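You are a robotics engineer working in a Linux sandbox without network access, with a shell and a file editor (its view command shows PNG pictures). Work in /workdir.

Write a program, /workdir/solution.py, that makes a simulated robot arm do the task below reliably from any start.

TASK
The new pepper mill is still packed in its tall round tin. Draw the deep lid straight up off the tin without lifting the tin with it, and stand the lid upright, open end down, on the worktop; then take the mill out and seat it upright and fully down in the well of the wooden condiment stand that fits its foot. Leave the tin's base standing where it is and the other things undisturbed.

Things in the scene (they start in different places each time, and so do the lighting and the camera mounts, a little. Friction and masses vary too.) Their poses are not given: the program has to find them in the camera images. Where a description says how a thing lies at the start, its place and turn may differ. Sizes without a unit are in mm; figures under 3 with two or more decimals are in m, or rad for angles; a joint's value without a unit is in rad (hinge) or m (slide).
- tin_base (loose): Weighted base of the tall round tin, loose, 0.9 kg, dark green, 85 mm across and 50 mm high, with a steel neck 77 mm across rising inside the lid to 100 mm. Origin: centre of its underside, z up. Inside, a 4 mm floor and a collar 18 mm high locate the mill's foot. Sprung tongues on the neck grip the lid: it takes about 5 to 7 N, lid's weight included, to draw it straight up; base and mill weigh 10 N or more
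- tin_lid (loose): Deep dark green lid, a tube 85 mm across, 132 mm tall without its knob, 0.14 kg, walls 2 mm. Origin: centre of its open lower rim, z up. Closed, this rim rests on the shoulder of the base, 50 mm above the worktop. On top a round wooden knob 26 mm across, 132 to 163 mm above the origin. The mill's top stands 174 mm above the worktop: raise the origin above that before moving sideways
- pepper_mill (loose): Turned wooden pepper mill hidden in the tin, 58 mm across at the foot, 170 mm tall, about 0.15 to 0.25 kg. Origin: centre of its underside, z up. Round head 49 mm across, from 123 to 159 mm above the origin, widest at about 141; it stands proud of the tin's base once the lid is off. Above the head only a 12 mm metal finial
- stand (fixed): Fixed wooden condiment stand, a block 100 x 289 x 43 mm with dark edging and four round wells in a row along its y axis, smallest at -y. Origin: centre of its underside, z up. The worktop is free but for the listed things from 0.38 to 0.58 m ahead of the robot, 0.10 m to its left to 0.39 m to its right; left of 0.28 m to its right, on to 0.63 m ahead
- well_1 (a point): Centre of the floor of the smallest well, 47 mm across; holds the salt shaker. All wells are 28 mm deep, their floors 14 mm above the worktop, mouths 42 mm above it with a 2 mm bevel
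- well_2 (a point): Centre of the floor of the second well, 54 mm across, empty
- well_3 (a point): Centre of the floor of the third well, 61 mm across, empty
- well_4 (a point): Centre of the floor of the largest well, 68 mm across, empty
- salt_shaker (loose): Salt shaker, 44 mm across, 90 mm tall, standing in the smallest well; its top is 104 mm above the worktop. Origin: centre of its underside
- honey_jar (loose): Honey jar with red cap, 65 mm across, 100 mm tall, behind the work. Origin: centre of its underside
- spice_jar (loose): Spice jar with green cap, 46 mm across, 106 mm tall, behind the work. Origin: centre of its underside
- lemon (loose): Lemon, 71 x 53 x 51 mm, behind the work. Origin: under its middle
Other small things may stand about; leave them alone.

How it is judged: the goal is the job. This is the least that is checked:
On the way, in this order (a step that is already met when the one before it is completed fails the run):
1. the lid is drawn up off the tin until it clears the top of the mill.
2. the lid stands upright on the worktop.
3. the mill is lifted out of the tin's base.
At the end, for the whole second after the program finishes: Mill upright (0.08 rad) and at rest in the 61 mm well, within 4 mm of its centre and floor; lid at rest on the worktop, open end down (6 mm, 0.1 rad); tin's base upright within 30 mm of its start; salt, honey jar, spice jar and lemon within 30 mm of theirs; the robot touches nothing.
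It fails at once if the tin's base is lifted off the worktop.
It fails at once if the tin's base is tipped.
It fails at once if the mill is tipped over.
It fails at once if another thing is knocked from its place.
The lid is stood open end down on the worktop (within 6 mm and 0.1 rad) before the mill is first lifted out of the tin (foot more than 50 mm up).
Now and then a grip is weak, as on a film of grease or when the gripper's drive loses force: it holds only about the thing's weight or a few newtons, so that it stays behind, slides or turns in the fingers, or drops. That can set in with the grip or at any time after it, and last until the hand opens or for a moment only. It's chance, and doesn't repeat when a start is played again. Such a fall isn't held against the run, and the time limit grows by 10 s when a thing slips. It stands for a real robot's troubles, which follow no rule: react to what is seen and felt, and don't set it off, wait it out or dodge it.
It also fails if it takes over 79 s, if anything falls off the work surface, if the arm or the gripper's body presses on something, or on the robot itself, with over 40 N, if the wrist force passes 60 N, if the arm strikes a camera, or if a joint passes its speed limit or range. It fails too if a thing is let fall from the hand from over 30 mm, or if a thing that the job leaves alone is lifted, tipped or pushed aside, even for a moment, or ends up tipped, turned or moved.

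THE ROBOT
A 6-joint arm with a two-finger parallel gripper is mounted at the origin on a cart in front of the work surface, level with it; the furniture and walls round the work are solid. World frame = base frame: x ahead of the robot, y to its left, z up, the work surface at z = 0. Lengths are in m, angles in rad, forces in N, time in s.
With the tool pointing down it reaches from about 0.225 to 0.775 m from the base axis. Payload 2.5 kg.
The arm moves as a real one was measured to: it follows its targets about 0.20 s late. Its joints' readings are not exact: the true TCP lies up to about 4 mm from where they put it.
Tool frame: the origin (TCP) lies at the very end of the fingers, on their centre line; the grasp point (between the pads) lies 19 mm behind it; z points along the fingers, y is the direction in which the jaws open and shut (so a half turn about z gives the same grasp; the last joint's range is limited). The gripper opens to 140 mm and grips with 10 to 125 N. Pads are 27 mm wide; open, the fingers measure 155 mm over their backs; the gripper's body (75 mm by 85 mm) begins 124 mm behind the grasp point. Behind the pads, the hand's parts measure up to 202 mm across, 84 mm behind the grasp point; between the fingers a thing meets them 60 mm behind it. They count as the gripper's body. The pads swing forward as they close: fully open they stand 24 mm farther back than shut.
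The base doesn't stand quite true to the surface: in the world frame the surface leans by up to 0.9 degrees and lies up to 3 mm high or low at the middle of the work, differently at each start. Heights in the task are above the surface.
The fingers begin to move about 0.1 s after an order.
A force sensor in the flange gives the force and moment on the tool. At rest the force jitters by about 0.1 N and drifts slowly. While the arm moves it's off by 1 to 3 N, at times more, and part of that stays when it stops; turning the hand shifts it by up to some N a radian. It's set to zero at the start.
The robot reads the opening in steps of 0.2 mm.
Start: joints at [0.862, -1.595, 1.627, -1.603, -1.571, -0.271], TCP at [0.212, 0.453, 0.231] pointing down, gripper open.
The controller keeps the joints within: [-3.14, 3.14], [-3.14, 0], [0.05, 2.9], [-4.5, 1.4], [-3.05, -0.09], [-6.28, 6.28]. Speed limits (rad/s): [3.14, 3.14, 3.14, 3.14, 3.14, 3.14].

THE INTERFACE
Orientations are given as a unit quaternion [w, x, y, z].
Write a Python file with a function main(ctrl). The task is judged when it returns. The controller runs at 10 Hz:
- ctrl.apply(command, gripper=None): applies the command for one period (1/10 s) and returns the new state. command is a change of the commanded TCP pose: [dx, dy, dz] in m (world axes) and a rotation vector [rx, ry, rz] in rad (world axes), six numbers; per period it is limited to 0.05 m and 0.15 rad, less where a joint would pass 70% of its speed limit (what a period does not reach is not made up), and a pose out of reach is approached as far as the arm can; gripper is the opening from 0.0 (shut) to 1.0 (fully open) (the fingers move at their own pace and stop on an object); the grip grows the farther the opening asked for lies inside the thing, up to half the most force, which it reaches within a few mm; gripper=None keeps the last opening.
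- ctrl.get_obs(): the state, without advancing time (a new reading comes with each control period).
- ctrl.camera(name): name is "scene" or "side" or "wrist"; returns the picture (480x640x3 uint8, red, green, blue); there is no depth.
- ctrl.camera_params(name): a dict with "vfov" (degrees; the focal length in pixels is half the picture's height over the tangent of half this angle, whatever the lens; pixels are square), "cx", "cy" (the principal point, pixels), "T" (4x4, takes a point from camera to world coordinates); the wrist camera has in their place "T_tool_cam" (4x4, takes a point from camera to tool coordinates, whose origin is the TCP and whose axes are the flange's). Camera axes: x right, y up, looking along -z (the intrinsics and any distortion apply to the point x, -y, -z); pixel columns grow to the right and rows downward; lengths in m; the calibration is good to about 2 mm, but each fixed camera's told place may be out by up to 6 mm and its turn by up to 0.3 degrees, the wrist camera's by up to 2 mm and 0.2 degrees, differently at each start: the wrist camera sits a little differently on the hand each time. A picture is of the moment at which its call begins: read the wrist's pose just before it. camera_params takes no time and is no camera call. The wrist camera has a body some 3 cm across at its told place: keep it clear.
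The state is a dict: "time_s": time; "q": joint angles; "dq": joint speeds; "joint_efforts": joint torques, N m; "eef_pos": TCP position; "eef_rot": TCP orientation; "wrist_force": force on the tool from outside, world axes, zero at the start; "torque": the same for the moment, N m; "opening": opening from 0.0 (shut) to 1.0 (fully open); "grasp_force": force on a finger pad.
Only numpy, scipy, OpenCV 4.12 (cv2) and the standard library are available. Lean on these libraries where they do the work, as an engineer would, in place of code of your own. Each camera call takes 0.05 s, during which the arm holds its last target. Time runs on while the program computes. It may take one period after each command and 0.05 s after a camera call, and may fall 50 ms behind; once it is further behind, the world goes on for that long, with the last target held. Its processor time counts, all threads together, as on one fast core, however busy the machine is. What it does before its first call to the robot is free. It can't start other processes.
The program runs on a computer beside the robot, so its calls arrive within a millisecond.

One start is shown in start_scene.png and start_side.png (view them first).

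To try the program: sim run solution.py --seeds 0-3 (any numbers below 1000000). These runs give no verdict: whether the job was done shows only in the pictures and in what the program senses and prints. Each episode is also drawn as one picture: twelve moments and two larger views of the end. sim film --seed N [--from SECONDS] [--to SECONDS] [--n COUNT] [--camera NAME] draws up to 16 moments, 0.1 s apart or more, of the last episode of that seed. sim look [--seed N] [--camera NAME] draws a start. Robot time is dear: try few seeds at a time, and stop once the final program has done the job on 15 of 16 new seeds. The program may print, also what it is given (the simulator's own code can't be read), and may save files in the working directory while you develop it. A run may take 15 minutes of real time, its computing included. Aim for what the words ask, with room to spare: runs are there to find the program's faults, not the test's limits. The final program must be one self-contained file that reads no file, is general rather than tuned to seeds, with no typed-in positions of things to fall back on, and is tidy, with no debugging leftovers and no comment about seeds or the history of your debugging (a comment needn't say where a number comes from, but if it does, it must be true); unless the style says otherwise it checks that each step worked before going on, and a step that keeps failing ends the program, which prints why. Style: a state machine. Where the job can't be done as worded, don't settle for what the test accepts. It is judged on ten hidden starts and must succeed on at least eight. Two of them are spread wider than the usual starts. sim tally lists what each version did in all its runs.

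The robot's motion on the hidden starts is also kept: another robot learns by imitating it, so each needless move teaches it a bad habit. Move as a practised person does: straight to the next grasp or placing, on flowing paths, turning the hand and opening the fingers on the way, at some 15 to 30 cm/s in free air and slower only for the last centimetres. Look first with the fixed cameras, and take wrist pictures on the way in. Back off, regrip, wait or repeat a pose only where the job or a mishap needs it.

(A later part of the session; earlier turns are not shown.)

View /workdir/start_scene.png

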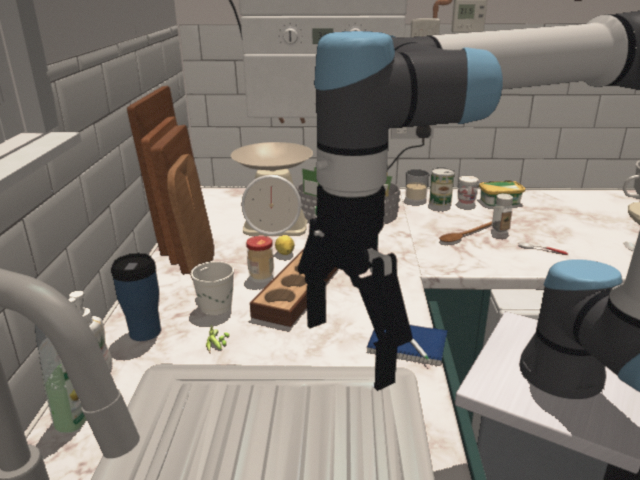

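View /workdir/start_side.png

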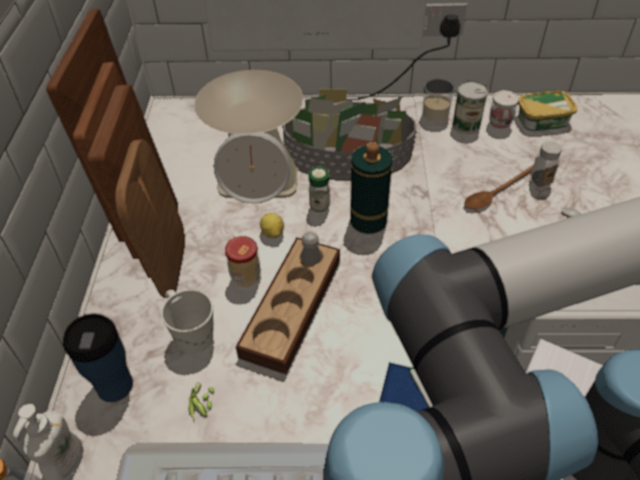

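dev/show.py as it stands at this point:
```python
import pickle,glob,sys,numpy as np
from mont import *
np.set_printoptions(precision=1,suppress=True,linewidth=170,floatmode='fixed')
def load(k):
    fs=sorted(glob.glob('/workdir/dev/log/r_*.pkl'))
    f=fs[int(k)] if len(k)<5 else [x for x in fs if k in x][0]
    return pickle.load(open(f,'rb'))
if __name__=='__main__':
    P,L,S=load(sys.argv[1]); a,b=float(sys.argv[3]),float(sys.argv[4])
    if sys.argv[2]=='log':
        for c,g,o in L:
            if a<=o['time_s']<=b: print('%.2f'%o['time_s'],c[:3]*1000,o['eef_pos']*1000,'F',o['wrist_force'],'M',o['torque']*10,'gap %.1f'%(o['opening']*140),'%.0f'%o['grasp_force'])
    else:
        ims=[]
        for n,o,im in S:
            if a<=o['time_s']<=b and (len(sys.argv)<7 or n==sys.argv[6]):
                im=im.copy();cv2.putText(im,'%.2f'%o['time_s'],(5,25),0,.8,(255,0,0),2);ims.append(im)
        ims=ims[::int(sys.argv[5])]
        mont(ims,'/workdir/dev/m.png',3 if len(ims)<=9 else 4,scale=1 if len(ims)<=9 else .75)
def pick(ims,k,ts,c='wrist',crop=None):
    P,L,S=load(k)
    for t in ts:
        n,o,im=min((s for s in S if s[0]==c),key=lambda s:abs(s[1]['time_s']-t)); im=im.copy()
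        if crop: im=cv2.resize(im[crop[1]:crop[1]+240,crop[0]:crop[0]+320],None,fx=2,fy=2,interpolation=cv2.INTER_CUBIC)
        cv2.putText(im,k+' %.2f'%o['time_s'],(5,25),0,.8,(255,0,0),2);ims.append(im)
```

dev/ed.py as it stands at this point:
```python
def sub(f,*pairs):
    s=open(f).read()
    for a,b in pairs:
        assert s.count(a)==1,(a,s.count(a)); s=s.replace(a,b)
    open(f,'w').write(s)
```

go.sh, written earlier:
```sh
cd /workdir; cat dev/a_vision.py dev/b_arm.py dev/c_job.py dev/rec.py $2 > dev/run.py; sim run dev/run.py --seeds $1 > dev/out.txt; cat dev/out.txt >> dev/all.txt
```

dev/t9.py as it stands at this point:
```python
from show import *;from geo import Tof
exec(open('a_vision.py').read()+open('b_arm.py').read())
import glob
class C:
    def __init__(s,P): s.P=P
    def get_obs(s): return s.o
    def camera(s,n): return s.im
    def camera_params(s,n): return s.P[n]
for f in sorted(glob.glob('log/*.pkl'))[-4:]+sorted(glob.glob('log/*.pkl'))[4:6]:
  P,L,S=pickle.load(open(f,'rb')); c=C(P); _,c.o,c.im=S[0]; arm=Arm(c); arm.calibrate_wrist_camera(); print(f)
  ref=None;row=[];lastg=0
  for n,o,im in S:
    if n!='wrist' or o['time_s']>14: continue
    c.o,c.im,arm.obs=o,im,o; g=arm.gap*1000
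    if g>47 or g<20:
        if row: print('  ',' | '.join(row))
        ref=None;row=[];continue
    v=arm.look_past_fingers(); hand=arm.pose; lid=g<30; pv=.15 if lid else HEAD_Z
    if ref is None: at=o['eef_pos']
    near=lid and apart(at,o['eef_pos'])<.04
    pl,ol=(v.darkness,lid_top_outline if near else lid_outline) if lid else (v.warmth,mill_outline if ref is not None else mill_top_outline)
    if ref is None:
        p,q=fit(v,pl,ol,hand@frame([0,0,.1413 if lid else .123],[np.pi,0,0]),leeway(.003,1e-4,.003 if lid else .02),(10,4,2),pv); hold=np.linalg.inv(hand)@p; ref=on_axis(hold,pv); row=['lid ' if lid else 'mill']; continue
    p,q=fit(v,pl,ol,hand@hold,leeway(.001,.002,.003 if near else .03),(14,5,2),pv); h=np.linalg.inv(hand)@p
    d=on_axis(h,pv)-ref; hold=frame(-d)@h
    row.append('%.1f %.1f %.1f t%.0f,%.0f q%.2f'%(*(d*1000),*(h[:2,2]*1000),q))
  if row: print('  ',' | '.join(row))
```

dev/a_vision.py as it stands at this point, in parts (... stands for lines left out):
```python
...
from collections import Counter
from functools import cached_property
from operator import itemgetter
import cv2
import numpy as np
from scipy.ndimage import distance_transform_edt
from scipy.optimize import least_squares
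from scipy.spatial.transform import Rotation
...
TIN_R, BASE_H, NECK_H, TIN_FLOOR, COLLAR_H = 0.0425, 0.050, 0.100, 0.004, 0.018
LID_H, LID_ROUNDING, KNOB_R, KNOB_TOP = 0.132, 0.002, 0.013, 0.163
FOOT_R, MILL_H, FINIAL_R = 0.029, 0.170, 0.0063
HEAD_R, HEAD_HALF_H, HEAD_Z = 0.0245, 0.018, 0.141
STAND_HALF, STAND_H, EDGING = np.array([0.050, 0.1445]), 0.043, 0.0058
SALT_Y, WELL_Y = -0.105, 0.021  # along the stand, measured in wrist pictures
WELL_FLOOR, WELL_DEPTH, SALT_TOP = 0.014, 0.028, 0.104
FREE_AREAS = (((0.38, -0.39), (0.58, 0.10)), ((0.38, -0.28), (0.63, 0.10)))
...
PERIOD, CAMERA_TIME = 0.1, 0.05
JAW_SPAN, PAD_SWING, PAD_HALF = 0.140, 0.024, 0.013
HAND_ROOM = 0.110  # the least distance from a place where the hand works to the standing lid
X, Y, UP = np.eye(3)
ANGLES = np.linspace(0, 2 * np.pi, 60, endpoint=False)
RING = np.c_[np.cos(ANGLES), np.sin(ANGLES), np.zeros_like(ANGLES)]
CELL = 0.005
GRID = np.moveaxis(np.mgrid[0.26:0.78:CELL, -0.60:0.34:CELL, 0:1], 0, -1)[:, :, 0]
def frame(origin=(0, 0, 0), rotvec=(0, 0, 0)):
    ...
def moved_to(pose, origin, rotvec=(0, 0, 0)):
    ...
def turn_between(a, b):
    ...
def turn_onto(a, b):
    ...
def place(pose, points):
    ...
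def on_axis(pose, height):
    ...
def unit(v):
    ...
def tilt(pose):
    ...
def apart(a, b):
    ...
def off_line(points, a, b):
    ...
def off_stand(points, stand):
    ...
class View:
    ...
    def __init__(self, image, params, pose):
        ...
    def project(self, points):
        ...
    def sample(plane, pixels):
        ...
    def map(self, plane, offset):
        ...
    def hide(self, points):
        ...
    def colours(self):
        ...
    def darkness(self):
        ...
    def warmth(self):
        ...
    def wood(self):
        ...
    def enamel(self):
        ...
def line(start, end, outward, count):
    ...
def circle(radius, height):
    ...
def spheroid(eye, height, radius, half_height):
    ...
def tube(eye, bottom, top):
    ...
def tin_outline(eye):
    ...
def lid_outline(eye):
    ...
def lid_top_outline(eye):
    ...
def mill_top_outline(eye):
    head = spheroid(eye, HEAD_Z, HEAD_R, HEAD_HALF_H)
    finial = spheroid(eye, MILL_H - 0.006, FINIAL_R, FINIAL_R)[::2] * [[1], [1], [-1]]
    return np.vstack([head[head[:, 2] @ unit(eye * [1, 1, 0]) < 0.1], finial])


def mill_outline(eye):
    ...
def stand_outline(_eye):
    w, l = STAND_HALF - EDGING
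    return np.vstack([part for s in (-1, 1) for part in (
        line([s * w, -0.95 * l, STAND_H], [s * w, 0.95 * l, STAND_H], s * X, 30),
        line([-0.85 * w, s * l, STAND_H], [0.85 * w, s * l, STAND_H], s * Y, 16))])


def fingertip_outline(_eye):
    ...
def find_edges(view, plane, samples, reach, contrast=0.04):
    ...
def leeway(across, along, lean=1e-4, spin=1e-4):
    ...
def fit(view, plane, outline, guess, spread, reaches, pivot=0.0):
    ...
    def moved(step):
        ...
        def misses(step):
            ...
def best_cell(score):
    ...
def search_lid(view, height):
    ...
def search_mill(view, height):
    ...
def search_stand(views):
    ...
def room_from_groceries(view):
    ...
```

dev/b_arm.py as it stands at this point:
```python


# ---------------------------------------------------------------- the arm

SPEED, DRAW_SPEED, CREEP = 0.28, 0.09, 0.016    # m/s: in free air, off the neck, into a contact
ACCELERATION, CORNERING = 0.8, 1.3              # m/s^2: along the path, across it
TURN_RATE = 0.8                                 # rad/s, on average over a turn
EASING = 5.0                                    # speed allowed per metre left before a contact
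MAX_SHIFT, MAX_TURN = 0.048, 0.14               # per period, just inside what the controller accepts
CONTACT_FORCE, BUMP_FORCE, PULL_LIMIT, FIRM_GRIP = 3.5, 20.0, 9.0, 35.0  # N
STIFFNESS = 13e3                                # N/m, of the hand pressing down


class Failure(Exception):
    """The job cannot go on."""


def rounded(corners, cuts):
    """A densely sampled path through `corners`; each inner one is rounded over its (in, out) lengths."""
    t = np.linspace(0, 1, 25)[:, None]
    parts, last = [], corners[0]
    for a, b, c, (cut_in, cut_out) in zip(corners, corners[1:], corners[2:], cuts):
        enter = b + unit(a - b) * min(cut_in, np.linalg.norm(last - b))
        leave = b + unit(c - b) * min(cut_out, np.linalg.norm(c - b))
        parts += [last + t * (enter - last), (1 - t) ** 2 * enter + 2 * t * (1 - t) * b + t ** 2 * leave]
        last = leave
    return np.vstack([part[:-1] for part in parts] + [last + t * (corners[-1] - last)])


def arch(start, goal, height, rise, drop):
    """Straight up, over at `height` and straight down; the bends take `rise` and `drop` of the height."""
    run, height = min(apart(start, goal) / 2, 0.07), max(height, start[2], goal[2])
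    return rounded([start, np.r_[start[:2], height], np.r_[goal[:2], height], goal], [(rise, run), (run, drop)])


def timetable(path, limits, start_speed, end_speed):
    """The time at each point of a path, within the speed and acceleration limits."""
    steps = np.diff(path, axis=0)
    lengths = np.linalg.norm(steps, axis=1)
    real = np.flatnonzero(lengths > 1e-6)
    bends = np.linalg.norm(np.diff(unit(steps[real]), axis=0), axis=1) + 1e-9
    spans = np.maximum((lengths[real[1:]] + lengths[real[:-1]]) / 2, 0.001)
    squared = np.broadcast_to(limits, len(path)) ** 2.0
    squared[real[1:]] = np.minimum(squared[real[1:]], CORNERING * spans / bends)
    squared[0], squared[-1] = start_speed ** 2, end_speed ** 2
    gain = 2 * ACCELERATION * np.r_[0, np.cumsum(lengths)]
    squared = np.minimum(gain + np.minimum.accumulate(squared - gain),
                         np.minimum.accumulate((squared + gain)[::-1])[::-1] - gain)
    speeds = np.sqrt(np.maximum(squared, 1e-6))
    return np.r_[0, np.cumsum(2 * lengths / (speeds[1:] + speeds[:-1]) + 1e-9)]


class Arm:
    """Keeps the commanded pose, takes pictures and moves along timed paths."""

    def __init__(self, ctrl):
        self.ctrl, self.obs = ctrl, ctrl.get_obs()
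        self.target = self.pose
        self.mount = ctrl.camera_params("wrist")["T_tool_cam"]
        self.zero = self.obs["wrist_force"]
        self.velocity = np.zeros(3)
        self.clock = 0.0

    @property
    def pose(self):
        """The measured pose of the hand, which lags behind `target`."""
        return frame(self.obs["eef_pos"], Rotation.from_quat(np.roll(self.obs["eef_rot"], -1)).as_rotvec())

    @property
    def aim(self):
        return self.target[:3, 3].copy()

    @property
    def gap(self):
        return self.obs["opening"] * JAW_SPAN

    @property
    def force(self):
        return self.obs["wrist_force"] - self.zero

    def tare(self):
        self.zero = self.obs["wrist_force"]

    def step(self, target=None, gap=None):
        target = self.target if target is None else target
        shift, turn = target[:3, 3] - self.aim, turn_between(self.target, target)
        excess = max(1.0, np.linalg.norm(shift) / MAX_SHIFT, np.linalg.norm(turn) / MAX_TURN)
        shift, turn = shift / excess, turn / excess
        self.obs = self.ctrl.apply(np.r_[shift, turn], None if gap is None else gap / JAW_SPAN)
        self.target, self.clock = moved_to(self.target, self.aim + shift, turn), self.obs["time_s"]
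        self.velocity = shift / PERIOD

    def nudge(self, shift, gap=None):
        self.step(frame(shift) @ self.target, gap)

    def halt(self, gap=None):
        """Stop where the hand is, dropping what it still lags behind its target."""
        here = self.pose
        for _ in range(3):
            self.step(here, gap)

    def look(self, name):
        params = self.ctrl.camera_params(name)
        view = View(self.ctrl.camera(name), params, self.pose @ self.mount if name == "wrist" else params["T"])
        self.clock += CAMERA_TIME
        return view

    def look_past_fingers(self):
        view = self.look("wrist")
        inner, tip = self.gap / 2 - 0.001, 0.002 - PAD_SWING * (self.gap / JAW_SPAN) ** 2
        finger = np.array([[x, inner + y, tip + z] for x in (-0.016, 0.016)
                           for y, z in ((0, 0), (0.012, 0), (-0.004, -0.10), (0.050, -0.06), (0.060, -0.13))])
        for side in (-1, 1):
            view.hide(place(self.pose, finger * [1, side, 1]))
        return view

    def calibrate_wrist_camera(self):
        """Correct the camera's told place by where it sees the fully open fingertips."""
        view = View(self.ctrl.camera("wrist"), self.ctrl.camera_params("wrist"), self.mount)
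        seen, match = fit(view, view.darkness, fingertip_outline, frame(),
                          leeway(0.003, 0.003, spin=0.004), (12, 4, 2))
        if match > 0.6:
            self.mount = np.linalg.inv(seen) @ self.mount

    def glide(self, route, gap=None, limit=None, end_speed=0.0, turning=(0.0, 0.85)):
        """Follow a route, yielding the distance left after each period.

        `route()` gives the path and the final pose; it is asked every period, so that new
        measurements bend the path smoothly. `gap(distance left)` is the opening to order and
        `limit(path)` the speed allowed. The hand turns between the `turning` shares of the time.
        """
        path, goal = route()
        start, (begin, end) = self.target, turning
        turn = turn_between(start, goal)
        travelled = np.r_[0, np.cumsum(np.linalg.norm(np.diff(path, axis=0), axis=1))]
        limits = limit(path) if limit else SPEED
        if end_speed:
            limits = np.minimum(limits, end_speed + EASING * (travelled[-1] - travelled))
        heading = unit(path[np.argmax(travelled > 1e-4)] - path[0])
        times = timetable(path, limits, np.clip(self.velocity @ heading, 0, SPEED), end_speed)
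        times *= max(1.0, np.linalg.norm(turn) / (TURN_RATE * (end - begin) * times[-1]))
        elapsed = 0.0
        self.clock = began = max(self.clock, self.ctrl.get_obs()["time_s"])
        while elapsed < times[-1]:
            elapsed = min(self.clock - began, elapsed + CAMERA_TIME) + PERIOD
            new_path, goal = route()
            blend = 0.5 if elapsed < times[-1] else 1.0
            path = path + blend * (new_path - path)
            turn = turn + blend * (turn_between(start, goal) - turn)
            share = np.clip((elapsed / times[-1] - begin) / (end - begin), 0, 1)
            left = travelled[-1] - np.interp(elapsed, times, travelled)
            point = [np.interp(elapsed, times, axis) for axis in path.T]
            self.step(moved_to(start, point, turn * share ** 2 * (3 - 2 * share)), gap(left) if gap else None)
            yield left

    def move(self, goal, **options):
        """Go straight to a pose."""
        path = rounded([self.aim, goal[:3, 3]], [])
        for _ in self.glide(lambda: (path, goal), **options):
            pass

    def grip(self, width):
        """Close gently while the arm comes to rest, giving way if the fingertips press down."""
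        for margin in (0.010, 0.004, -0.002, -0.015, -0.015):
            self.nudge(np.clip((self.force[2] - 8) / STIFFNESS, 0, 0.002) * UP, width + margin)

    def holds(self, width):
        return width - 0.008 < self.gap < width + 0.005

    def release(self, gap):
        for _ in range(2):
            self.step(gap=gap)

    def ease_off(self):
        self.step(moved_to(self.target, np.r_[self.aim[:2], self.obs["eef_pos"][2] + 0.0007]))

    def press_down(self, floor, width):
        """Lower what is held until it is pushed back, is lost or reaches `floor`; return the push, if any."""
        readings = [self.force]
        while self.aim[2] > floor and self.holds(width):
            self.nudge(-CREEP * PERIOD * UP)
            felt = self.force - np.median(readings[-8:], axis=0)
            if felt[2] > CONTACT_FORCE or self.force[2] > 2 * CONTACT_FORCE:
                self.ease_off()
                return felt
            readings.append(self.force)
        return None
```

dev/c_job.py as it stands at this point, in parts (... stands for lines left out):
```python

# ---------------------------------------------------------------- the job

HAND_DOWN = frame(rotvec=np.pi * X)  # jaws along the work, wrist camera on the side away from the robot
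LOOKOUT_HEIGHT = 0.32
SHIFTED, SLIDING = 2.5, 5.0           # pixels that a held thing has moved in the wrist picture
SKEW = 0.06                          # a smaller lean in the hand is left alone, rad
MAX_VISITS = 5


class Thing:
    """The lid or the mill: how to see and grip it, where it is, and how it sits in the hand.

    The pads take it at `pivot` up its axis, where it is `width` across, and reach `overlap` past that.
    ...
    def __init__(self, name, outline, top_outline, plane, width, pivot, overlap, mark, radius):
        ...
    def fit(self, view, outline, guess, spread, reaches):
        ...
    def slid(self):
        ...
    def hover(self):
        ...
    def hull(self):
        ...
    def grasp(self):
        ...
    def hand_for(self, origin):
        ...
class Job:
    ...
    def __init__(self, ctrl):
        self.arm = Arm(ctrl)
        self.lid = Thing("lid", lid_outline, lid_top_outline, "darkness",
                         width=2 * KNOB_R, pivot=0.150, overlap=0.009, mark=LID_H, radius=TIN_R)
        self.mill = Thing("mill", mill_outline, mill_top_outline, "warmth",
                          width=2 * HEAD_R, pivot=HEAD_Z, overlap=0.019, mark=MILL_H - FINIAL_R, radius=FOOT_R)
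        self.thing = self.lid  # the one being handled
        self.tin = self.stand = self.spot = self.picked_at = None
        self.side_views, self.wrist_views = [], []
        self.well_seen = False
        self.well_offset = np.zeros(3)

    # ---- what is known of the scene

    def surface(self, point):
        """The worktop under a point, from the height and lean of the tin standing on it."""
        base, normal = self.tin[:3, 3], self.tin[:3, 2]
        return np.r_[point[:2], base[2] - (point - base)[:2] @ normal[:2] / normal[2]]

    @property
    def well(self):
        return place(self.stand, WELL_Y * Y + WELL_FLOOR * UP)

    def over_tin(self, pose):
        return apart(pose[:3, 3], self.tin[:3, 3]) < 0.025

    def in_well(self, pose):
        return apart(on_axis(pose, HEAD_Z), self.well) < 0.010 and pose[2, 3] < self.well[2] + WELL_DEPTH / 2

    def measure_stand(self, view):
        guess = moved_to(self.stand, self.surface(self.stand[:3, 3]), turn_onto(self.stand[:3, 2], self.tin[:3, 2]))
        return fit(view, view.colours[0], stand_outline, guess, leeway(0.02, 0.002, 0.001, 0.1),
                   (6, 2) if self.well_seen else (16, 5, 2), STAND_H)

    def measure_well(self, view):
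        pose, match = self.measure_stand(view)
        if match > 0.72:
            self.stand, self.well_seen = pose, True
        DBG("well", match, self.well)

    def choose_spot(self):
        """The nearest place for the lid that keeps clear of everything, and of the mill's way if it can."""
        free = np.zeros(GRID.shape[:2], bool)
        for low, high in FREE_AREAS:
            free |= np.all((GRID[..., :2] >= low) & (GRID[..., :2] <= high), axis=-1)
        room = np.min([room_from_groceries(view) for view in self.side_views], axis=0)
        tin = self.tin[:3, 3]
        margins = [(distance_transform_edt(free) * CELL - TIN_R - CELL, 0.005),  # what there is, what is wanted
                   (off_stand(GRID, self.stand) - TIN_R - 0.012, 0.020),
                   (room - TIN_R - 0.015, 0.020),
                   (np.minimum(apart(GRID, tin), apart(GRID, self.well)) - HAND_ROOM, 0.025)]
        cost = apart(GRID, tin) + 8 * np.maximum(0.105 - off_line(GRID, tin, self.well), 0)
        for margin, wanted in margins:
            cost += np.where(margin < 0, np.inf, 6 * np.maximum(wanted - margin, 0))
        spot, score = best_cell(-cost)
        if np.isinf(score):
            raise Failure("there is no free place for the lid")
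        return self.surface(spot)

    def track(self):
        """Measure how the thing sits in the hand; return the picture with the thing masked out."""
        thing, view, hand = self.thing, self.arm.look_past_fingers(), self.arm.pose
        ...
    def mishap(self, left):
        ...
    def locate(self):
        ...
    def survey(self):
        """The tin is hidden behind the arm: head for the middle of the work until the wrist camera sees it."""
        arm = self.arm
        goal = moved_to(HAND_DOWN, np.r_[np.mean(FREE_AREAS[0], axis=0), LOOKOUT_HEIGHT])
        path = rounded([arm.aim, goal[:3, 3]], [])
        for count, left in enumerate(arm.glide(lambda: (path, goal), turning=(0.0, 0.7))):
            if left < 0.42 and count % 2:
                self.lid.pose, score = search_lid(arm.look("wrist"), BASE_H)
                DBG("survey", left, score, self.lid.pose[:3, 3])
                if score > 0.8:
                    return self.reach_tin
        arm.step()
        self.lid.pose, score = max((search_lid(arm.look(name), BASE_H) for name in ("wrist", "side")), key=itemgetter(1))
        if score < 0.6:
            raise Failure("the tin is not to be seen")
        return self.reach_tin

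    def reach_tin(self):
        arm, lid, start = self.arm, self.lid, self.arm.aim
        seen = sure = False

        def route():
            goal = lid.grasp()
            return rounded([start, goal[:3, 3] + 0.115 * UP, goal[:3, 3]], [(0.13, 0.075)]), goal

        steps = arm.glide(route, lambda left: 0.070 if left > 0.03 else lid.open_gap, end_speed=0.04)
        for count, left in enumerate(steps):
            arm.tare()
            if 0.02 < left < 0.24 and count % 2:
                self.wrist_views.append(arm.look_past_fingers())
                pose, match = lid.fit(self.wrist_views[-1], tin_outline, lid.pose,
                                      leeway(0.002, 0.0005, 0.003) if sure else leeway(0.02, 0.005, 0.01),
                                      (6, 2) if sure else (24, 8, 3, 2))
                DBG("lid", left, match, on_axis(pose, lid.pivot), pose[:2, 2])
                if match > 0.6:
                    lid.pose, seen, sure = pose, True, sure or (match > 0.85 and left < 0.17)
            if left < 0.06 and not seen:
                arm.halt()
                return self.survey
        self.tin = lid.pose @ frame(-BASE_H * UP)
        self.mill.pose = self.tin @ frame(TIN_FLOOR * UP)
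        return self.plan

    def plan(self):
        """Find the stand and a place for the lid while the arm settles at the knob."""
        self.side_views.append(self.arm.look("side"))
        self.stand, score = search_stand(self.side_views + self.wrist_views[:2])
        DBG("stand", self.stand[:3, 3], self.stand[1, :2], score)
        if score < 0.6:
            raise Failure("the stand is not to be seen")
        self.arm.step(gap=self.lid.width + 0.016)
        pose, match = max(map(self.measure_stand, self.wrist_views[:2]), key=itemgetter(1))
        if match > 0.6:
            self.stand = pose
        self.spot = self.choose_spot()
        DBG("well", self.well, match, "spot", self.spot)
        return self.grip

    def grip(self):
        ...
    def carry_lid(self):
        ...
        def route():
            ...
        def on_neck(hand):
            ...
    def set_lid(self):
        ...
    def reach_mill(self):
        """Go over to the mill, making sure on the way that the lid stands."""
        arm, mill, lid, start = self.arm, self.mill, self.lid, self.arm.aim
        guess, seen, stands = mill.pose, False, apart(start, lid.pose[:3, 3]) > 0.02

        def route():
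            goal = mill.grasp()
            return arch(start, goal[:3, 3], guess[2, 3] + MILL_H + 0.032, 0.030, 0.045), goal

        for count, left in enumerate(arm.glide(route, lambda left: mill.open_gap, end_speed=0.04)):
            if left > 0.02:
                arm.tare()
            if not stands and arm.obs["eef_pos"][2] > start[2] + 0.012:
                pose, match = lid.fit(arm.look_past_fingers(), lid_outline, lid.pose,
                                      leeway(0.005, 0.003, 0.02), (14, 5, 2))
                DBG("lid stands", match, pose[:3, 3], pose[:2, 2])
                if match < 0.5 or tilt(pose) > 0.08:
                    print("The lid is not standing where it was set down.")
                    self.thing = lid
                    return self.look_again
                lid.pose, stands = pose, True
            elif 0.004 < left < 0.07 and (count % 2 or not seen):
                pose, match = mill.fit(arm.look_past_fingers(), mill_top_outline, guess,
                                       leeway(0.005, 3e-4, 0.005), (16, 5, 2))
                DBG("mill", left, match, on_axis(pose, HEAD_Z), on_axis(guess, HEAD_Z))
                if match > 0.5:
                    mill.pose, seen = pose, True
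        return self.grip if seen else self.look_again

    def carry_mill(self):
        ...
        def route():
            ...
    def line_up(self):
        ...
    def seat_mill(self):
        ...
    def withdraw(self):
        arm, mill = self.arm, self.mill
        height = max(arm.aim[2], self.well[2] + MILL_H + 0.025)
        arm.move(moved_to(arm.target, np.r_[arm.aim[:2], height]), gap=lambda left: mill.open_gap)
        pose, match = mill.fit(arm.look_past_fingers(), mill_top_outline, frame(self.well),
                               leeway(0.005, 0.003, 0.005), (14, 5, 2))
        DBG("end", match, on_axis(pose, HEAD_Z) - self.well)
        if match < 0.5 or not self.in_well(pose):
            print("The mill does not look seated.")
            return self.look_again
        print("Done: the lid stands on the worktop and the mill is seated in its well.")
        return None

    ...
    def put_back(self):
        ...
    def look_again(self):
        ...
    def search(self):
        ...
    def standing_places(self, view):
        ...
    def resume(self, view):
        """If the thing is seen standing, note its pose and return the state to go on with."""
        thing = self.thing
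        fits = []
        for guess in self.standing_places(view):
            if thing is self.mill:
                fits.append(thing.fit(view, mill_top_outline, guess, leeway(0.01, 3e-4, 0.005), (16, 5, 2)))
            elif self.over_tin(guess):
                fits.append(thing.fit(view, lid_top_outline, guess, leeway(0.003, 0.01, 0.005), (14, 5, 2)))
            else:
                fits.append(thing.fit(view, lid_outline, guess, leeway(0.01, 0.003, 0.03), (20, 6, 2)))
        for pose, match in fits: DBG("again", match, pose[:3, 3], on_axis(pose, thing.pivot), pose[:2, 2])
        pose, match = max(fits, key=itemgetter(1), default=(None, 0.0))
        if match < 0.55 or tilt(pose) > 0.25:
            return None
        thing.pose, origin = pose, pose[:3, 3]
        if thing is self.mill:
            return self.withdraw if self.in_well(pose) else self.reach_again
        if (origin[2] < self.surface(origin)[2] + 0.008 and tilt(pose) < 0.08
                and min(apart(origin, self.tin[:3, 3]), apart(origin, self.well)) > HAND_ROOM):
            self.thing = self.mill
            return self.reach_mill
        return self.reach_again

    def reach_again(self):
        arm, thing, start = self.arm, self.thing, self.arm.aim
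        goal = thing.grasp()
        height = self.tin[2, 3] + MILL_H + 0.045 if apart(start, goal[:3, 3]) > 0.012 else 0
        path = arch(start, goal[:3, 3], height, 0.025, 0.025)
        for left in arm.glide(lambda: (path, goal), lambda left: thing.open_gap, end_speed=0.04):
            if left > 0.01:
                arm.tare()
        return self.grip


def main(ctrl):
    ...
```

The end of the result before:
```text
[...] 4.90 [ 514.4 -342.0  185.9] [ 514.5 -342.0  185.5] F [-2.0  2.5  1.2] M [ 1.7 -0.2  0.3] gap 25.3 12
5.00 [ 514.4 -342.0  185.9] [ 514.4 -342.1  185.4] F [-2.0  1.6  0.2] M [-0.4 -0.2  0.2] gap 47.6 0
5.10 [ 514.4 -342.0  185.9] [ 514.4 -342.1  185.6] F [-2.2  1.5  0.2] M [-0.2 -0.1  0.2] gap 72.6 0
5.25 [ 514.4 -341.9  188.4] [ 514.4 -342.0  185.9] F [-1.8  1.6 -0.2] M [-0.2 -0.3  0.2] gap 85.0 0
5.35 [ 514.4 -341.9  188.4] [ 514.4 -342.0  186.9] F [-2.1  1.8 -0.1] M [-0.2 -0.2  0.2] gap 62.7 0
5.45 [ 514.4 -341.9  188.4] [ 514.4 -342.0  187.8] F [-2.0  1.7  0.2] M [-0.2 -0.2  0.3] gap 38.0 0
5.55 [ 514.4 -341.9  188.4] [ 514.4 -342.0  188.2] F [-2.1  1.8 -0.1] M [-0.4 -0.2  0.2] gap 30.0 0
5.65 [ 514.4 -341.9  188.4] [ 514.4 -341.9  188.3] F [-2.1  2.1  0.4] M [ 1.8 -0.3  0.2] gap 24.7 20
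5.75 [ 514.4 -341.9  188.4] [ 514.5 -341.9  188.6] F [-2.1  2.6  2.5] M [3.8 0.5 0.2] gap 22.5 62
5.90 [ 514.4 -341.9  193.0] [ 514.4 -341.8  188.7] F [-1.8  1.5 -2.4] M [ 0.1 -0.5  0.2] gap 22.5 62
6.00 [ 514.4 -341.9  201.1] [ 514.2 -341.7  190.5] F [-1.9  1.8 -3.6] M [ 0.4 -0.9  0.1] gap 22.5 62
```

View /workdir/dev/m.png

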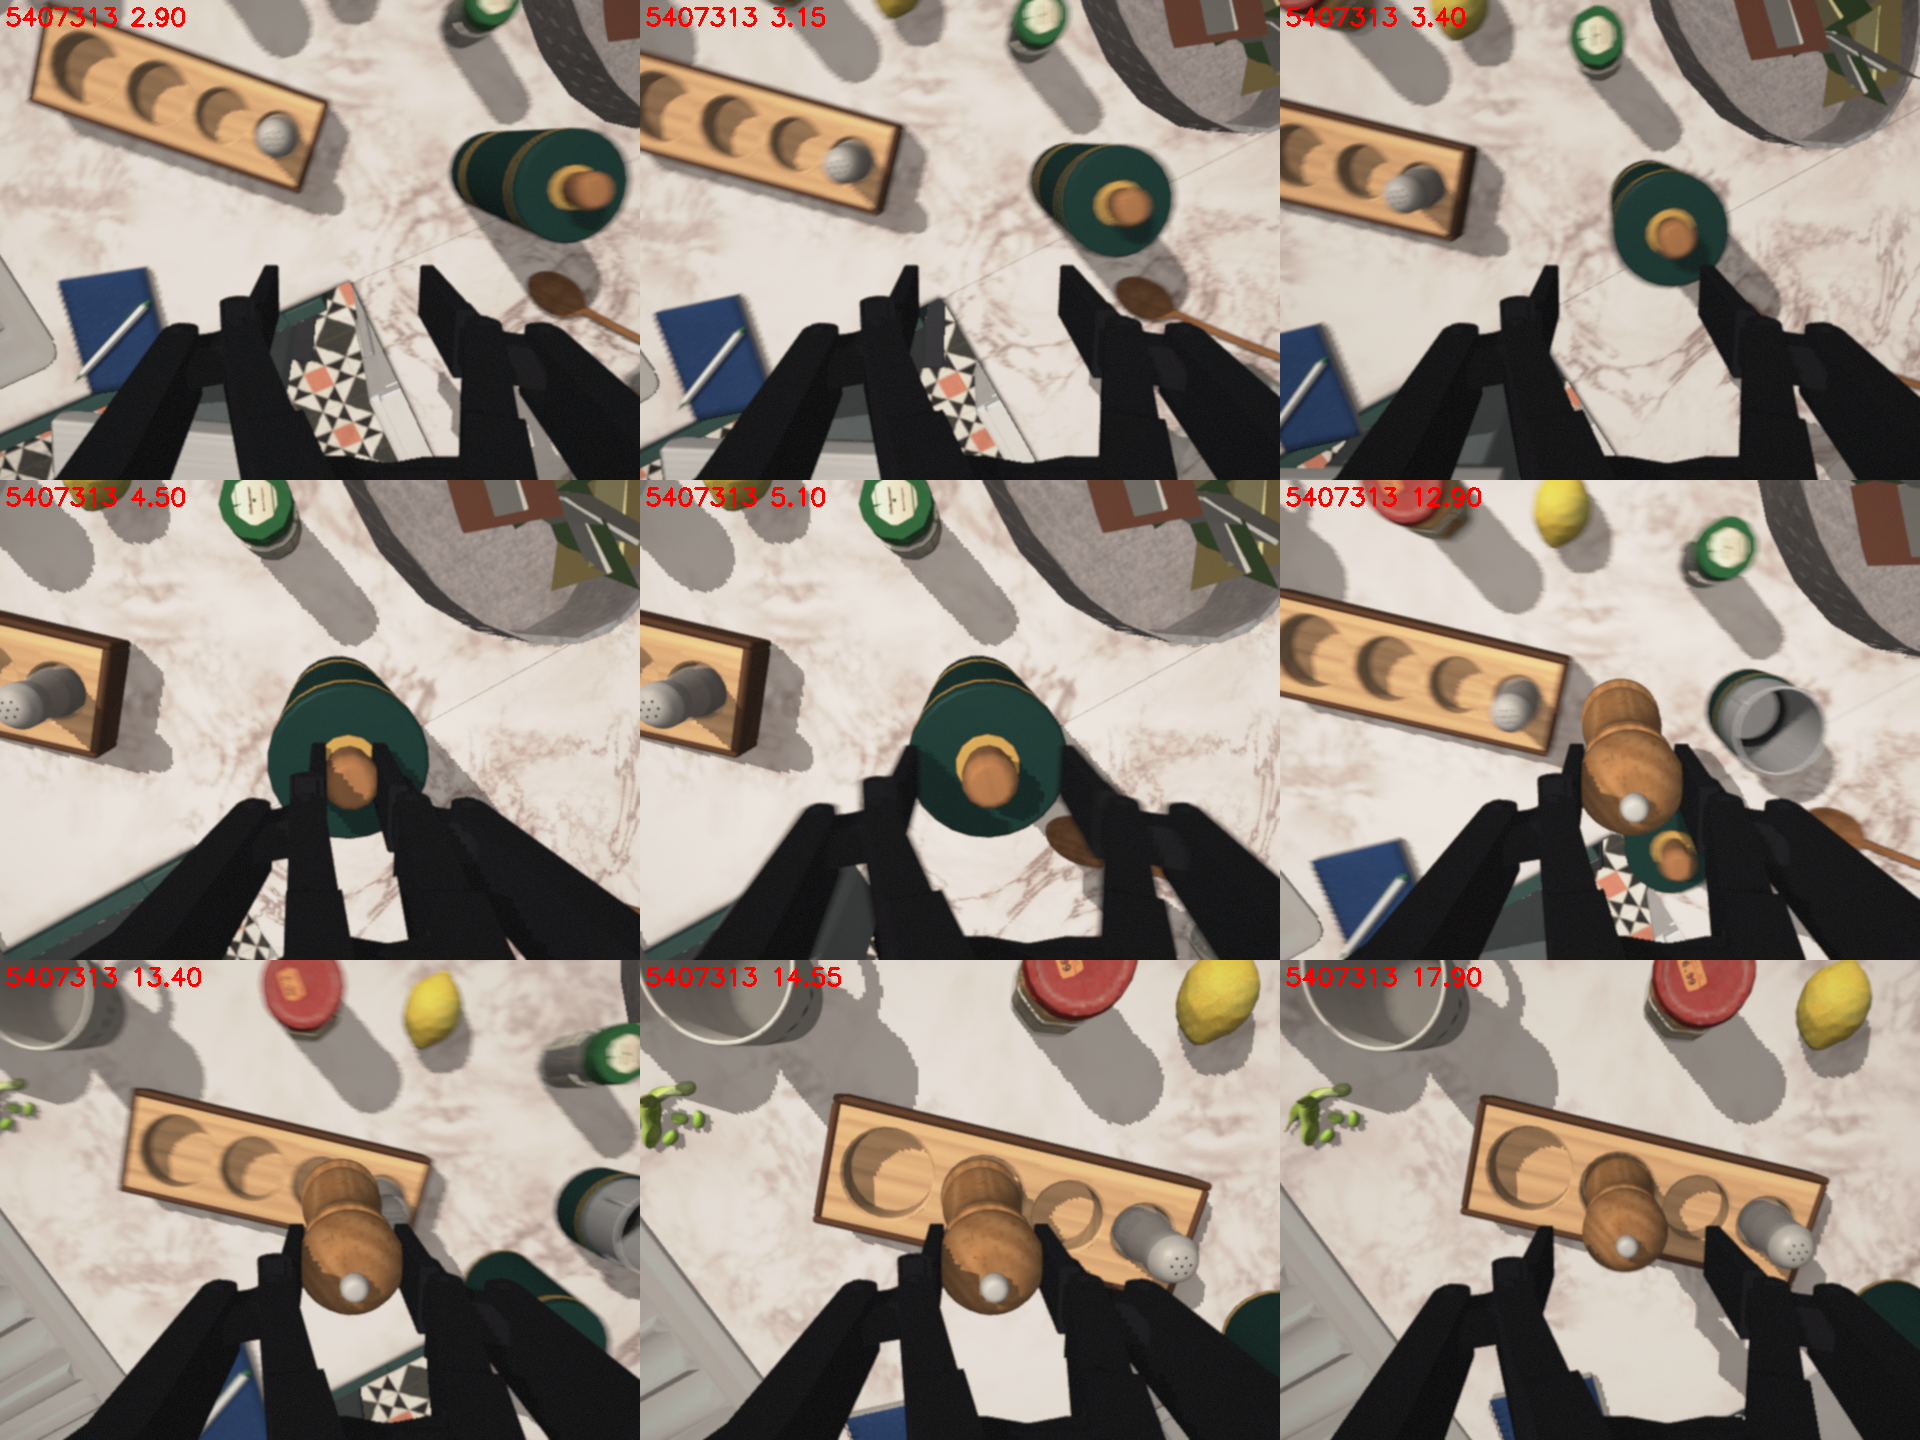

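```bash
cd /workdir/dev; cat > t10.py <<'E'
from show import *
exec(open('a_vision.py').read()+open('b_arm.py').read())
import glob
class C:
    def __init__(s,P): s.P=P
    def get_obs(s): return s.o
    def camera(s,n): return s.im
    def camera_params(s,n): return s.P[n]
D=[]
for f in sorted(glob.glob('log/*.pkl'))[-9:]:
  P,L,S=pickle.load(open(f,'rb')); c=C(P); _,c.o,c.im=S[0]; arm=Arm(c); arm.calibrate_wrist_camera()
  W=[s for s in S if s[0]=='wrist' and 44.3<s[1]['opening']*140<46 and s[1]['eef_pos'][2]>.2][:2]
  for n,o,im in W:
    c.o,c.im,arm.obs=o,im,o; D.append((arm.look_past_fingers(),arm.pose))
for HEAD_R,HEAD_HALF_H,dz in [(.0245,.018,0),(.0245,.012,0),(.024,.018,0),(.024,.014,0),(.0235,.018,0),(.0245,.018,-.003),(.0245,.016,-.002),(.024,.018,-.002)]:
  def mill_top_outline(eye):
    head = spheroid(eye, HEAD_Z+dz, HEAD_R, HEAD_HALF_H)
    finial = spheroid(eye, MILL_H - 0.006, FINIAL_R, FINIAL_R)[::2] * [[1], [1], [-1]]
    return np.vstack([head[head[:, 2] @ unit(eye * [1, 1, 0]) < 0.1], finial])
  R=[]
  for v,h in D:
    g=h@frame([0,0,.123],[np.pi,0,0])
    p,q=fit(v,v.warmth,mill_outline,g,leeway(.003,1e-4,.03),(14,5,2),HEAD_Z)
    p2,q2=fit(v,v.warmth,mill_top_outline,p,leeway(.003,1e-4,.1),(5,2),HEAD_Z)
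    R.append([q*100,q2*100,p[0,2]*1000,p2[0,2]*1000,(p[0,3]-h[0,3])*1000])
  print(HEAD_R,HEAD_HALF_H,dz,np.mean(R,0),np.std(R,0))
E
python3 t10.py
```

```text
0.0245 0.018 0 [ 76.5  99.2  -5.0 -57.3  -0.3] [ 3.2  2.4 17.1 16.7  2.1]
0.0245 0.012 0 [ 86.9  99.3  -5.1 -27.2  -0.3] [ 7.1  2.1 16.9 14.7  2.1]
0.024 0.018 0 [ 82.0  99.1  -5.0 -39.1  -0.3] [ 4.0  2.3 17.0 16.8  2.1]
0.024 0.014 0 [ 95.8  99.0  -5.0 -17.8  -0.3] [ 5.8  2.6 17.0 15.3  2.1]
0.0235 0.018 0 [ 92.4  98.6  -5.0 -20.5  -0.3] [ 6.5  2.4 17.0 16.5  2.1]
0.0245 0.018 -0.003 [96.2 99.1 -5.1 -4.8 -0.3] [ 4.7  2.3 17.1 14.9  2.1]
0.0245 0.016 -0.002 [ 97.1  99.2  -5.0 -11.4  -0.3] [ 4.2  2.3 17.1 14.9  2.1]
0.024 0.018 -0.002 [96.0 98.7 -5.1 -3.9 -0.3] [ 4.8  2.6 17.1 15.3  2.1]
```

```bash
cd /workdir/dev; python3 - <<'E'
from ed import sub
s=open('c_job.py').read()
def between(a,b):
    i=s.index(a); return s[i:s.index(b,i)]
sub('a_vision.py',
('head = spheroid(eye, HEAD_Z, HEAD_R, HEAD_HALF_H)','head = spheroid(eye, HEAD_Z - 0.003, HEAD_R, HEAD_HALF_H)  # this height fits the pictures best'),
('s * X, 30)','s * X, 18)'),('s * Y, 16)','s * Y, 24)'))
sub('b_arm.py',
('EASING = 5.0 ','EASING = 3.0 '),
('CREEP = 0.28, 0.09, 0.016 ','CREEP = 0.28, 0.09, 0.014 '))
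sub('c_job.py',
(between('    def measure_stand','    def choose_spot'),'''    def measure_stand(self, view):
        """Fit the stand's edging; until the well has been seen from near, also try it shifted lengthwise."""
        guess = moved_to(self.stand, self.surface(self.stand[:3, 3]), turn_onto(self.stand[:3, 2], self.tin[:3, 2]))
        fits = []
        for shift in (0, -0.015, 0.015):
            fits.append(fit(view, view.colours[0], stand_outline, guess @ frame(shift * Y),
                            leeway(0.02, 0.004, 0.001, 0.1), (8, 3, 2) if self.well_seen else (16, 5, 2), STAND_H))
            if self.well_seen or fits[-1][1] > STAND_MATCH:
                break
        return max(fits, key=itemgetter(1))

    def measure_well(self, view):
        pose, match = self.measure_stand(view)
        if match > STAND_MATCH:
            self.stand, self.well_seen = pose, True
        DBG("well", match, self.well)

    def measure_tin(self, view, reaches):
        """Fit the closed tin, and with it the lid, the mill inside and the worktop's lean; tell if it showed."""
        guess = frame(on_axis(self.lid.pose, self.lid.pivot) - self.lid.pivot * UP)
        pose, match = self.lid.fit(view, tin_outline, guess, leeway(0.02, 0.004, 0.01), reaches)
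        DBG("lid", match, on_axis(pose, self.lid.pivot), pose[:2, 2])
        if match > 0.6:
            self.lid.pose, self.tin = pose, pose @ frame(-BASE_H * UP)
            self.mill.pose = self.tin @ frame(TIN_FLOOR * UP)
        return match > 0.6

'''),
('MAX_VISITS = 5','STAND_MATCH = 0.75                   # more than the stand\'s long sides alone can give\nMAX_VISITS = 5'),
(between('        seen = sure = False','    def plan'),'''        seen = False

        def route():
            goal = lid.grasp()
            return rounded([start, goal[:3, 3] + 0.125 * UP, goal[:3, 3]], [(0.13, 0.075)]), goal

        steps = arm.glide(route, lambda left: 0.085 if left > 0.008 else lid.open_gap, end_speed=0.03)
        for count, left in enumerate(steps):
            arm.tare()
            if 0.003 < left < 0.24 and count % 2:
                self.wrist_views.append(arm.look_past_fingers())
                seen |= self.measure_tin(self.wrist_views[-1], (10, 4, 2) if seen else (24, 8, 3, 2))
            if left < 0.06 and not seen:
                arm.halt()
                return self.survey
        return self.plan

'''),
('''        if match > 0.6:
            self.stand = pose
        self.spot''','''        if match > 0.65:
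            self.stand = pose
        self.spot'''),
('''        pose, match = max(map(self.measure_stand, self.wrist_views[:2]), key=itemgetter(1))''','''        pose, match = self.measure_stand(min(self.wrist_views, key=lambda view: apart(view.eye, self.stand[:3, 3])))'''),
('leeway(0.005, 3e-4, 0.005), (16, 5, 2))','leeway(0.005, 3e-4, 0.02), (16, 5, 2))'),
('leeway(0.005, 0.003, 0.005), (14, 5, 2))','leeway(0.005, 0.003, 0.02), (14, 5, 2))'),
('leeway(0.01, 3e-4, 0.005), (16','leeway(0.01, 3e-4, 0.03), (16'),
('lambda left: mill.open_gap, end_speed=0.04','lambda left: mill.open_gap, end_speed=0.03'),
('lambda left: thing.open_gap, end_speed=0.04','lambda left: thing.open_gap, end_speed=0.03'),
('elif 0.004 < left < 0.07 and (count % 2 or not seen):','elif 0.004 < left < 0.06 and (count % 2 or not seen):'),
('if score > 0.8:','if score > 0.85:'),
)
E
sh go.sh 11-16; grep -v "track.*False\|STATE" out.txt
```

```text
seed 11: ran (18.35 s)
  peaks (forces smoothed over 0.04 s; joint_speed as a share of its limit): {'wrist_N': 25.02, 'joint_speed': 0.33}
  printed:
    0.1 tin [520.0 -335.0 50.0] 0.8772 [71.2 -13.3 -223.1]
    3.0 lid 0.9605 [515.8 -344.1 192.1] [-13.4 27.2]
    3.2 lid 0.8592 [514.4 -343.8 190.5] [-18.3 26.1]
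    3.5 lid 0.8784 [512.8 -346.2 183.9] [-19.8 0.3]
    3.7 lid 1.0000 [513.7 -341.7 192.3] [-11.3 6.6]
    4.0 lid 0.9861 [513.8 -340.7 195.3] [-10.5 8.9]
    4.2 stand [560.0 -5.0 0.0] [-207.9 978.1] 0.9205
    4.3 well [563.6 7.9 11.3] 0.9630 spot [425.0 -235.0 -6.6]
    4.8 gripped 0.7738 [1.4 1.4 141.3]
    8.4 lid down [-2470.3 3052.2 17698.3] -0.0001
    9.1 lid stands 0.9701 [425.6 -235.4 -4.4] [-9.5 9.3]
    9.7 mill 0.0560 0.5968 [514.1 -344.5 140.3] [514.4 -341.2 140.3]
    9.8 mill 0.0321 0.8548 [512.6 -343.2 140.3] [514.4 -341.2 140.3]
    10.1 mill 0.0099 0.9677 [511.2 -342.2 140.3] [514.4 -341.2 140.3]
    10.8 gripped 1.0000 [5.7 0.9 122.7]
    12.8 well 0.8462 [562.0 14.4 10.9]
    13.0 well 0.8906 [561.5 13.2 7.9]
    13.2 well 0.8548 [561.4 12.4 6.1]
    13.5 well 0.8667 [561.3 12.1 6.6]
    16.2 mill down [-1277.3 348.0 9074.3] 0.0009
    17.1 end 0.8710 [-4.4 -0.2 142.0]
    Done: the lid stands on the worktop and the mill is seated in its well.
    dev/log/r_215601870.pkl
seed 12: ran (17.25 s)
  peaks (forces smoothed over 0.04 s; joint_speed as a share of its limit): {'wrist_N': 23.9, 'joint_speed': 0.28}
  printed:
    0.1 tin [550.0 -110.0 50.0] 0.9358 [69.1 -12.1 -221.3]
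    2.1 lid 0.9821 [548.2 -109.3 197.4] [-12.6 2.0]
    2.4 lid 0.9737 [547.5 -108.6 196.9] [-14.9 4.3]
    2.6 lid 0.9324 [547.1 -108.1 197.4] [-16.0 3.4]
    2.9 lid 1.0000 [546.5 -107.6 197.7] [-16.3 3.4]
    3.1 lid 1.0000 [546.3 -107.7 198.2] [-16.7 4.2]
    3.5 stand [480.0 -325.0 0.0] [-104.5 994.5] 0.8688
    3.6 well [482.2 -304.1 14.0] 0.5357 spot [485.0 10.0 -3.3]
    4.2 gripped 0.7738 [2.3 0.7 141.4]
    7.8 lid down [-2543.5 1282.3 10996.0] -0.0005
    8.4 lid stands 1.0000 [485.4 9.9 -3.0] [-15.2 4.3]
    8.9 mill 0.0525 0.8689 [550.4 -106.5 143.3] [547.2 -107.9 143.2]
    9.1 mill 0.0299 0.9032 [550.2 -106.3 143.3] [547.2 -107.9 143.2]
    9.3 mill 0.0088 0.9032 [549.8 -106.6 143.3] [547.2 -107.9 143.2]
    10.1 gripped 1.0000 [0.7 1.1 122.8]
    11.6 well 0.8305 [481.5 -310.4 11.9]
    11.8 well 0.8730 [481.3 -310.3 12.2]
    12.1 well 0.8871 [481.2 -310.4 12.5]
    12.3 well 0.8852 [481.2 -310.4 12.8]
    15.1 mill down [-2011.9 3355.9 19305.5] 0.0002
    15.9 end 0.8387 [0.7 2.8 140.1]
    Done: the lid stands on the worktop and the mill is seated in its well.
    dev/log/r_215566575.pkl
seed 13: ran (17.3 s)
  peaks (forces smoothed over 0.04 s; joint_speed as a share of its limit): {'wrist_N': 26.02, 'joint_speed': 0.32}
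  printed:
    0.1 tin [600.0 -50.0 50.0] 0.9396 [69.7 -13.5 -222.0]
    2.1 lid 0.9868 [607.8 -46.0 198.8] [1.2 -7.0]
    2.4 lid 0.9737 [607.2 -45.4 199.0] [0.2 -4.8]
    2.6 lid 0.9868 [606.7 -45.0 199.6] [-0.1 -4.7]
    2.9 lid 0.9868 [606.1 -45.1 199.8] [-0.9 -4.1]
    3.1 lid 1.0000 [605.8 -45.1 199.9] [-0.4 -4.7]
    3.4 stand [460.0 -300.0 0.0] [-104.5 994.5] 0.8759
    3.5 well [462.2 -279.1 14.0] 0.0000 spot [490.0 25.0 0.1]
    4.0 gripped 0.7602 [-0.2 -0.7 141.4]
    7.7 lid down [-4049.5 -218.6 20499.0] 0.0001
    8.3 lid stands 0.9855 [490.8 24.8 0.7] [-0.4 -4.8]
    8.8 mill 0.0503 1.0000 [608.5 -44.0 144.9] [605.9 -44.9 144.9]
    9.0 mill 0.0284 0.9839 [608.2 -43.6 144.9] [605.9 -44.9 144.9]
    9.2 mill 0.0082 0.9839 [607.6 -43.8 144.9] [605.9 -44.9 144.9]
    10.0 gripped 1.0000 [-3.7 1.1 122.7]
    11.7 well 0.8727 [468.0 -282.4 11.9]
    11.9 well 0.8594 [467.9 -282.4 12.3]
    12.2 well 0.8889 [467.6 -282.4 12.5]
    12.4 well 0.8710 [467.4 -282.4 12.6]
    15.2 mill down [-902.0 2484.5 14561.6] 0.0012
    16.0 end 0.7581 [3.3 1.5 141.7]
    Done: the lid stands on the worktop and the mill is seated in its well.
    dev/log/r_215587486.pkl
seed 14: ran (16.55 s)
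  peaks (forces smoothed over 0.04 s; joint_speed as a share of its limit): {'wrist_N': 21.2, 'joint_speed': 0.23}
  printed:
    0.1 tin [460.0 35.0 50.0] 0.9478 [70.5 -12.6 -222.7]
    1.6 lid 0.9455 [462.4 38.0 196.2] [-11.5 1.0]
    1.8 lid 0.9605 [462.2 37.8 195.3] [-12.1 -0.1]
    2.0 lid 0.9041 [462.0 38.3 195.3] [-11.9 0.2]
    2.3 lid 0.9605 [461.6 38.5 195.8] [-14.0 1.4]
    2.5 lid 0.9211 [461.5 38.4 196.5] [-13.4 1.6]
    2.9 stand [510.0 -190.0 0.0] [207.9 978.1] 0.9107
    3.0 well [509.3 -179.8 4.0] 0.9127 spot [585.0 10.0 -1.8]
    3.5 gripped 0.7440 [1.8 0.4 141.4]
    7.0 lid down [-3351.8 1093.2 12502.8] -0.0003
    7.7 lid stands 0.8310 [585.5 10.1 -1.5] [-13.9 1.3]
    8.2 mill 0.0439 1.0000 [458.8 36.8 141.5] [462.2 38.3 141.5]
    8.4 mill 0.0244 0.9839 [458.9 36.7 141.5] [462.2 38.3 141.5]
    8.7 mill 0.0062 0.9355 [458.8 36.4 141.5] [462.2 38.3 141.5]
    9.4 gripped 1.0000 [4.5 -1.8 122.6]
    10.8 well 0.6866 [509.3 -179.8 4.0]
    11.1 well 0.8143 [508.8 -177.8 10.5]
    11.3 well 0.8358 [508.7 -177.9 10.9]
    11.6 well 0.8182 [508.6 -178.0 11.1]
    14.4 mill down [-1924.2 2534.4 15968.4] 0.0013
    15.2 end 0.8387 [-5.0 -0.9 140.1]
    Done: the lid stands on the worktop and the mill is seated in its well.
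    dev/log/r_215575053.pkl
seed 15: ran (17.65 s)
  peaks (forces smoothed over 0.04 s; joint_speed as a share of its limit): {'wrist_N': 19.35, 'joint_speed': 0.27}
  printed:
    0.1 tin [465.0 -215.0 50.0] 0.9191 [69.6 -10.5 -221.6]
    2.4 lid 0.9020 [470.9 -226.9 198.4] [-3.8 -3.1]
    2.6 lid 0.8289 [470.5 -223.3 191.1] [-13.9 26.0]
    2.9 lid 0.7465 [470.1 -224.6 186.4] [-14.2 11.1]
    3.1 lid 0.9868 [468.8 -224.7 186.4] [-10.8 -17.3]
    3.4 lid 0.9737 [469.4 -222.4 192.7] [-5.9 -12.3]
    3.7 stand [620.0 -35.0 0.0] [-207.9 978.1] 0.9322
    3.8 well [635.8 -21.1 10.3] 0.7143 spot [430.0 -90.0 -5.9]
    4.3 gripped 0.6548 [1.1 -1.9 141.3]
    8.0 lid down [-1063.9 -1385.2 10823.9] -0.0005
    8.6 lid stands 0.9853 [430.5 -90.3 -2.3] [-6.8 -13.5]
    9.2 mill 0.0508 0.5870 [467.5 -226.3 137.6] [469.8 -221.7 137.7]
    9.3 mill 0.0288 0.9194 [467.5 -225.9 137.6] [469.8 -221.7 137.7]
    9.6 mill 0.0083 0.9677 [466.7 -224.9 137.7] [469.8 -221.7 137.7]
    10.3 gripped 1.0000 [2.4 -4.4 122.6]
    12.0 well 0.9200 [636.1 -14.9 12.0]
    12.2 well 0.8438 [633.6 -17.4 10.1]
    12.5 well 0.8667 [633.0 -18.1 9.8]
    15.5 mill down [-2518.0 992.8 15623.8] 0.0002
    16.4 end 0.7903 [-2.3 -4.4 141.1]
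    Done: the lid stands on the worktop and the mill is seated in its well.
    dev/log/r_215679497.pkl
seed 16: ran (18.05 s)
  peaks (forces smoothed over 0.04 s; joint_speed as a share of its limit): {'wrist_N': 25.68, 'joint_speed': 0.33}
  printed:
    0.1 tin [610.0 55.0 50.0] 0.9431 [70.9 -12.2 -222.0]
    1.9 lid 1.0000 [606.9 62.5 199.9] [-2.2 2.0]
    2.2 lid 1.0000 [606.4 62.9 200.1] [-1.9 2.7]
    2.5 lid 0.9868 [606.0 63.2 200.5] [-2.4 2.9]
    2.7 lid 0.9868 [605.7 63.2 201.0] [-2.5 3.2]
    3.0 lid 0.9737 [605.6 63.0 201.2] [-2.6 3.9]
    3.2 stand [500.0 -275.0 0.0] [-104.5 994.5] 0.9242
    3.3 well [502.2 -254.1 14.0] 0.0000 spot [475.0 30.0 1.0]
    3.9 gripped 0.7738 [0.4 0.6 141.4]
    6.2 track lid 1.0000 [-0.0 0.0 145.1] [0.8 -0.6] 2.0361 True
    6.5 track lid 0.9787 [-0.0 -0.0 145.2] [0.3 -0.2] 2.0290 True
    8.2 lid down [-3219.6 1822.8 13825.2] 0.0005
    8.9 lid stands 0.9859 [475.1 30.1 1.1] [-3.6 3.5]
    9.4 mill 0.0472 0.9839 [603.1 64.5 146.2] [605.8 62.8 146.2]
    9.6 mill 0.0264 1.0000 [602.8 64.3 146.2] [605.8 62.8 146.2]
    9.8 mill 0.0072 0.9355 [602.7 64.2 146.2] [605.8 62.8 146.2]
    10.6 gripped 0.8936 [4.6 1.3 122.7]
    12.6 well 0.8667 [499.0 -255.4 14.8]
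    12.8 well 0.8657 [498.8 -255.2 14.8]
    13.1 well 0.8529 [498.8 -255.2 15.2]
    13.3 well 0.8636 [498.7 -255.3 15.3]
    15.9 mill down [-2242.6 4001.7 20809.0] 0.0017
    16.8 end 0.8361 [-2.5 3.1 140.4]
    Done: the lid stands on the worktop and the mill is seated in its well.
    dev/log/r_215669568.pkl
seed 11 drawn, picture: /workdir/pics/film_27_11.png
seed 12 drawn, picture: /workdir/pics/film_27_12.png
seed 13 drawn, picture: /workdir/pics/film_27_13.png
seed 14 drawn, picture: /workdir/pics/film_27_14.png
seed 15 drawn, picture: /workdir/pics/film_27_15.png
seed 16 drawn, picture: /workdir/pics/film_27_16.png
6 run
```

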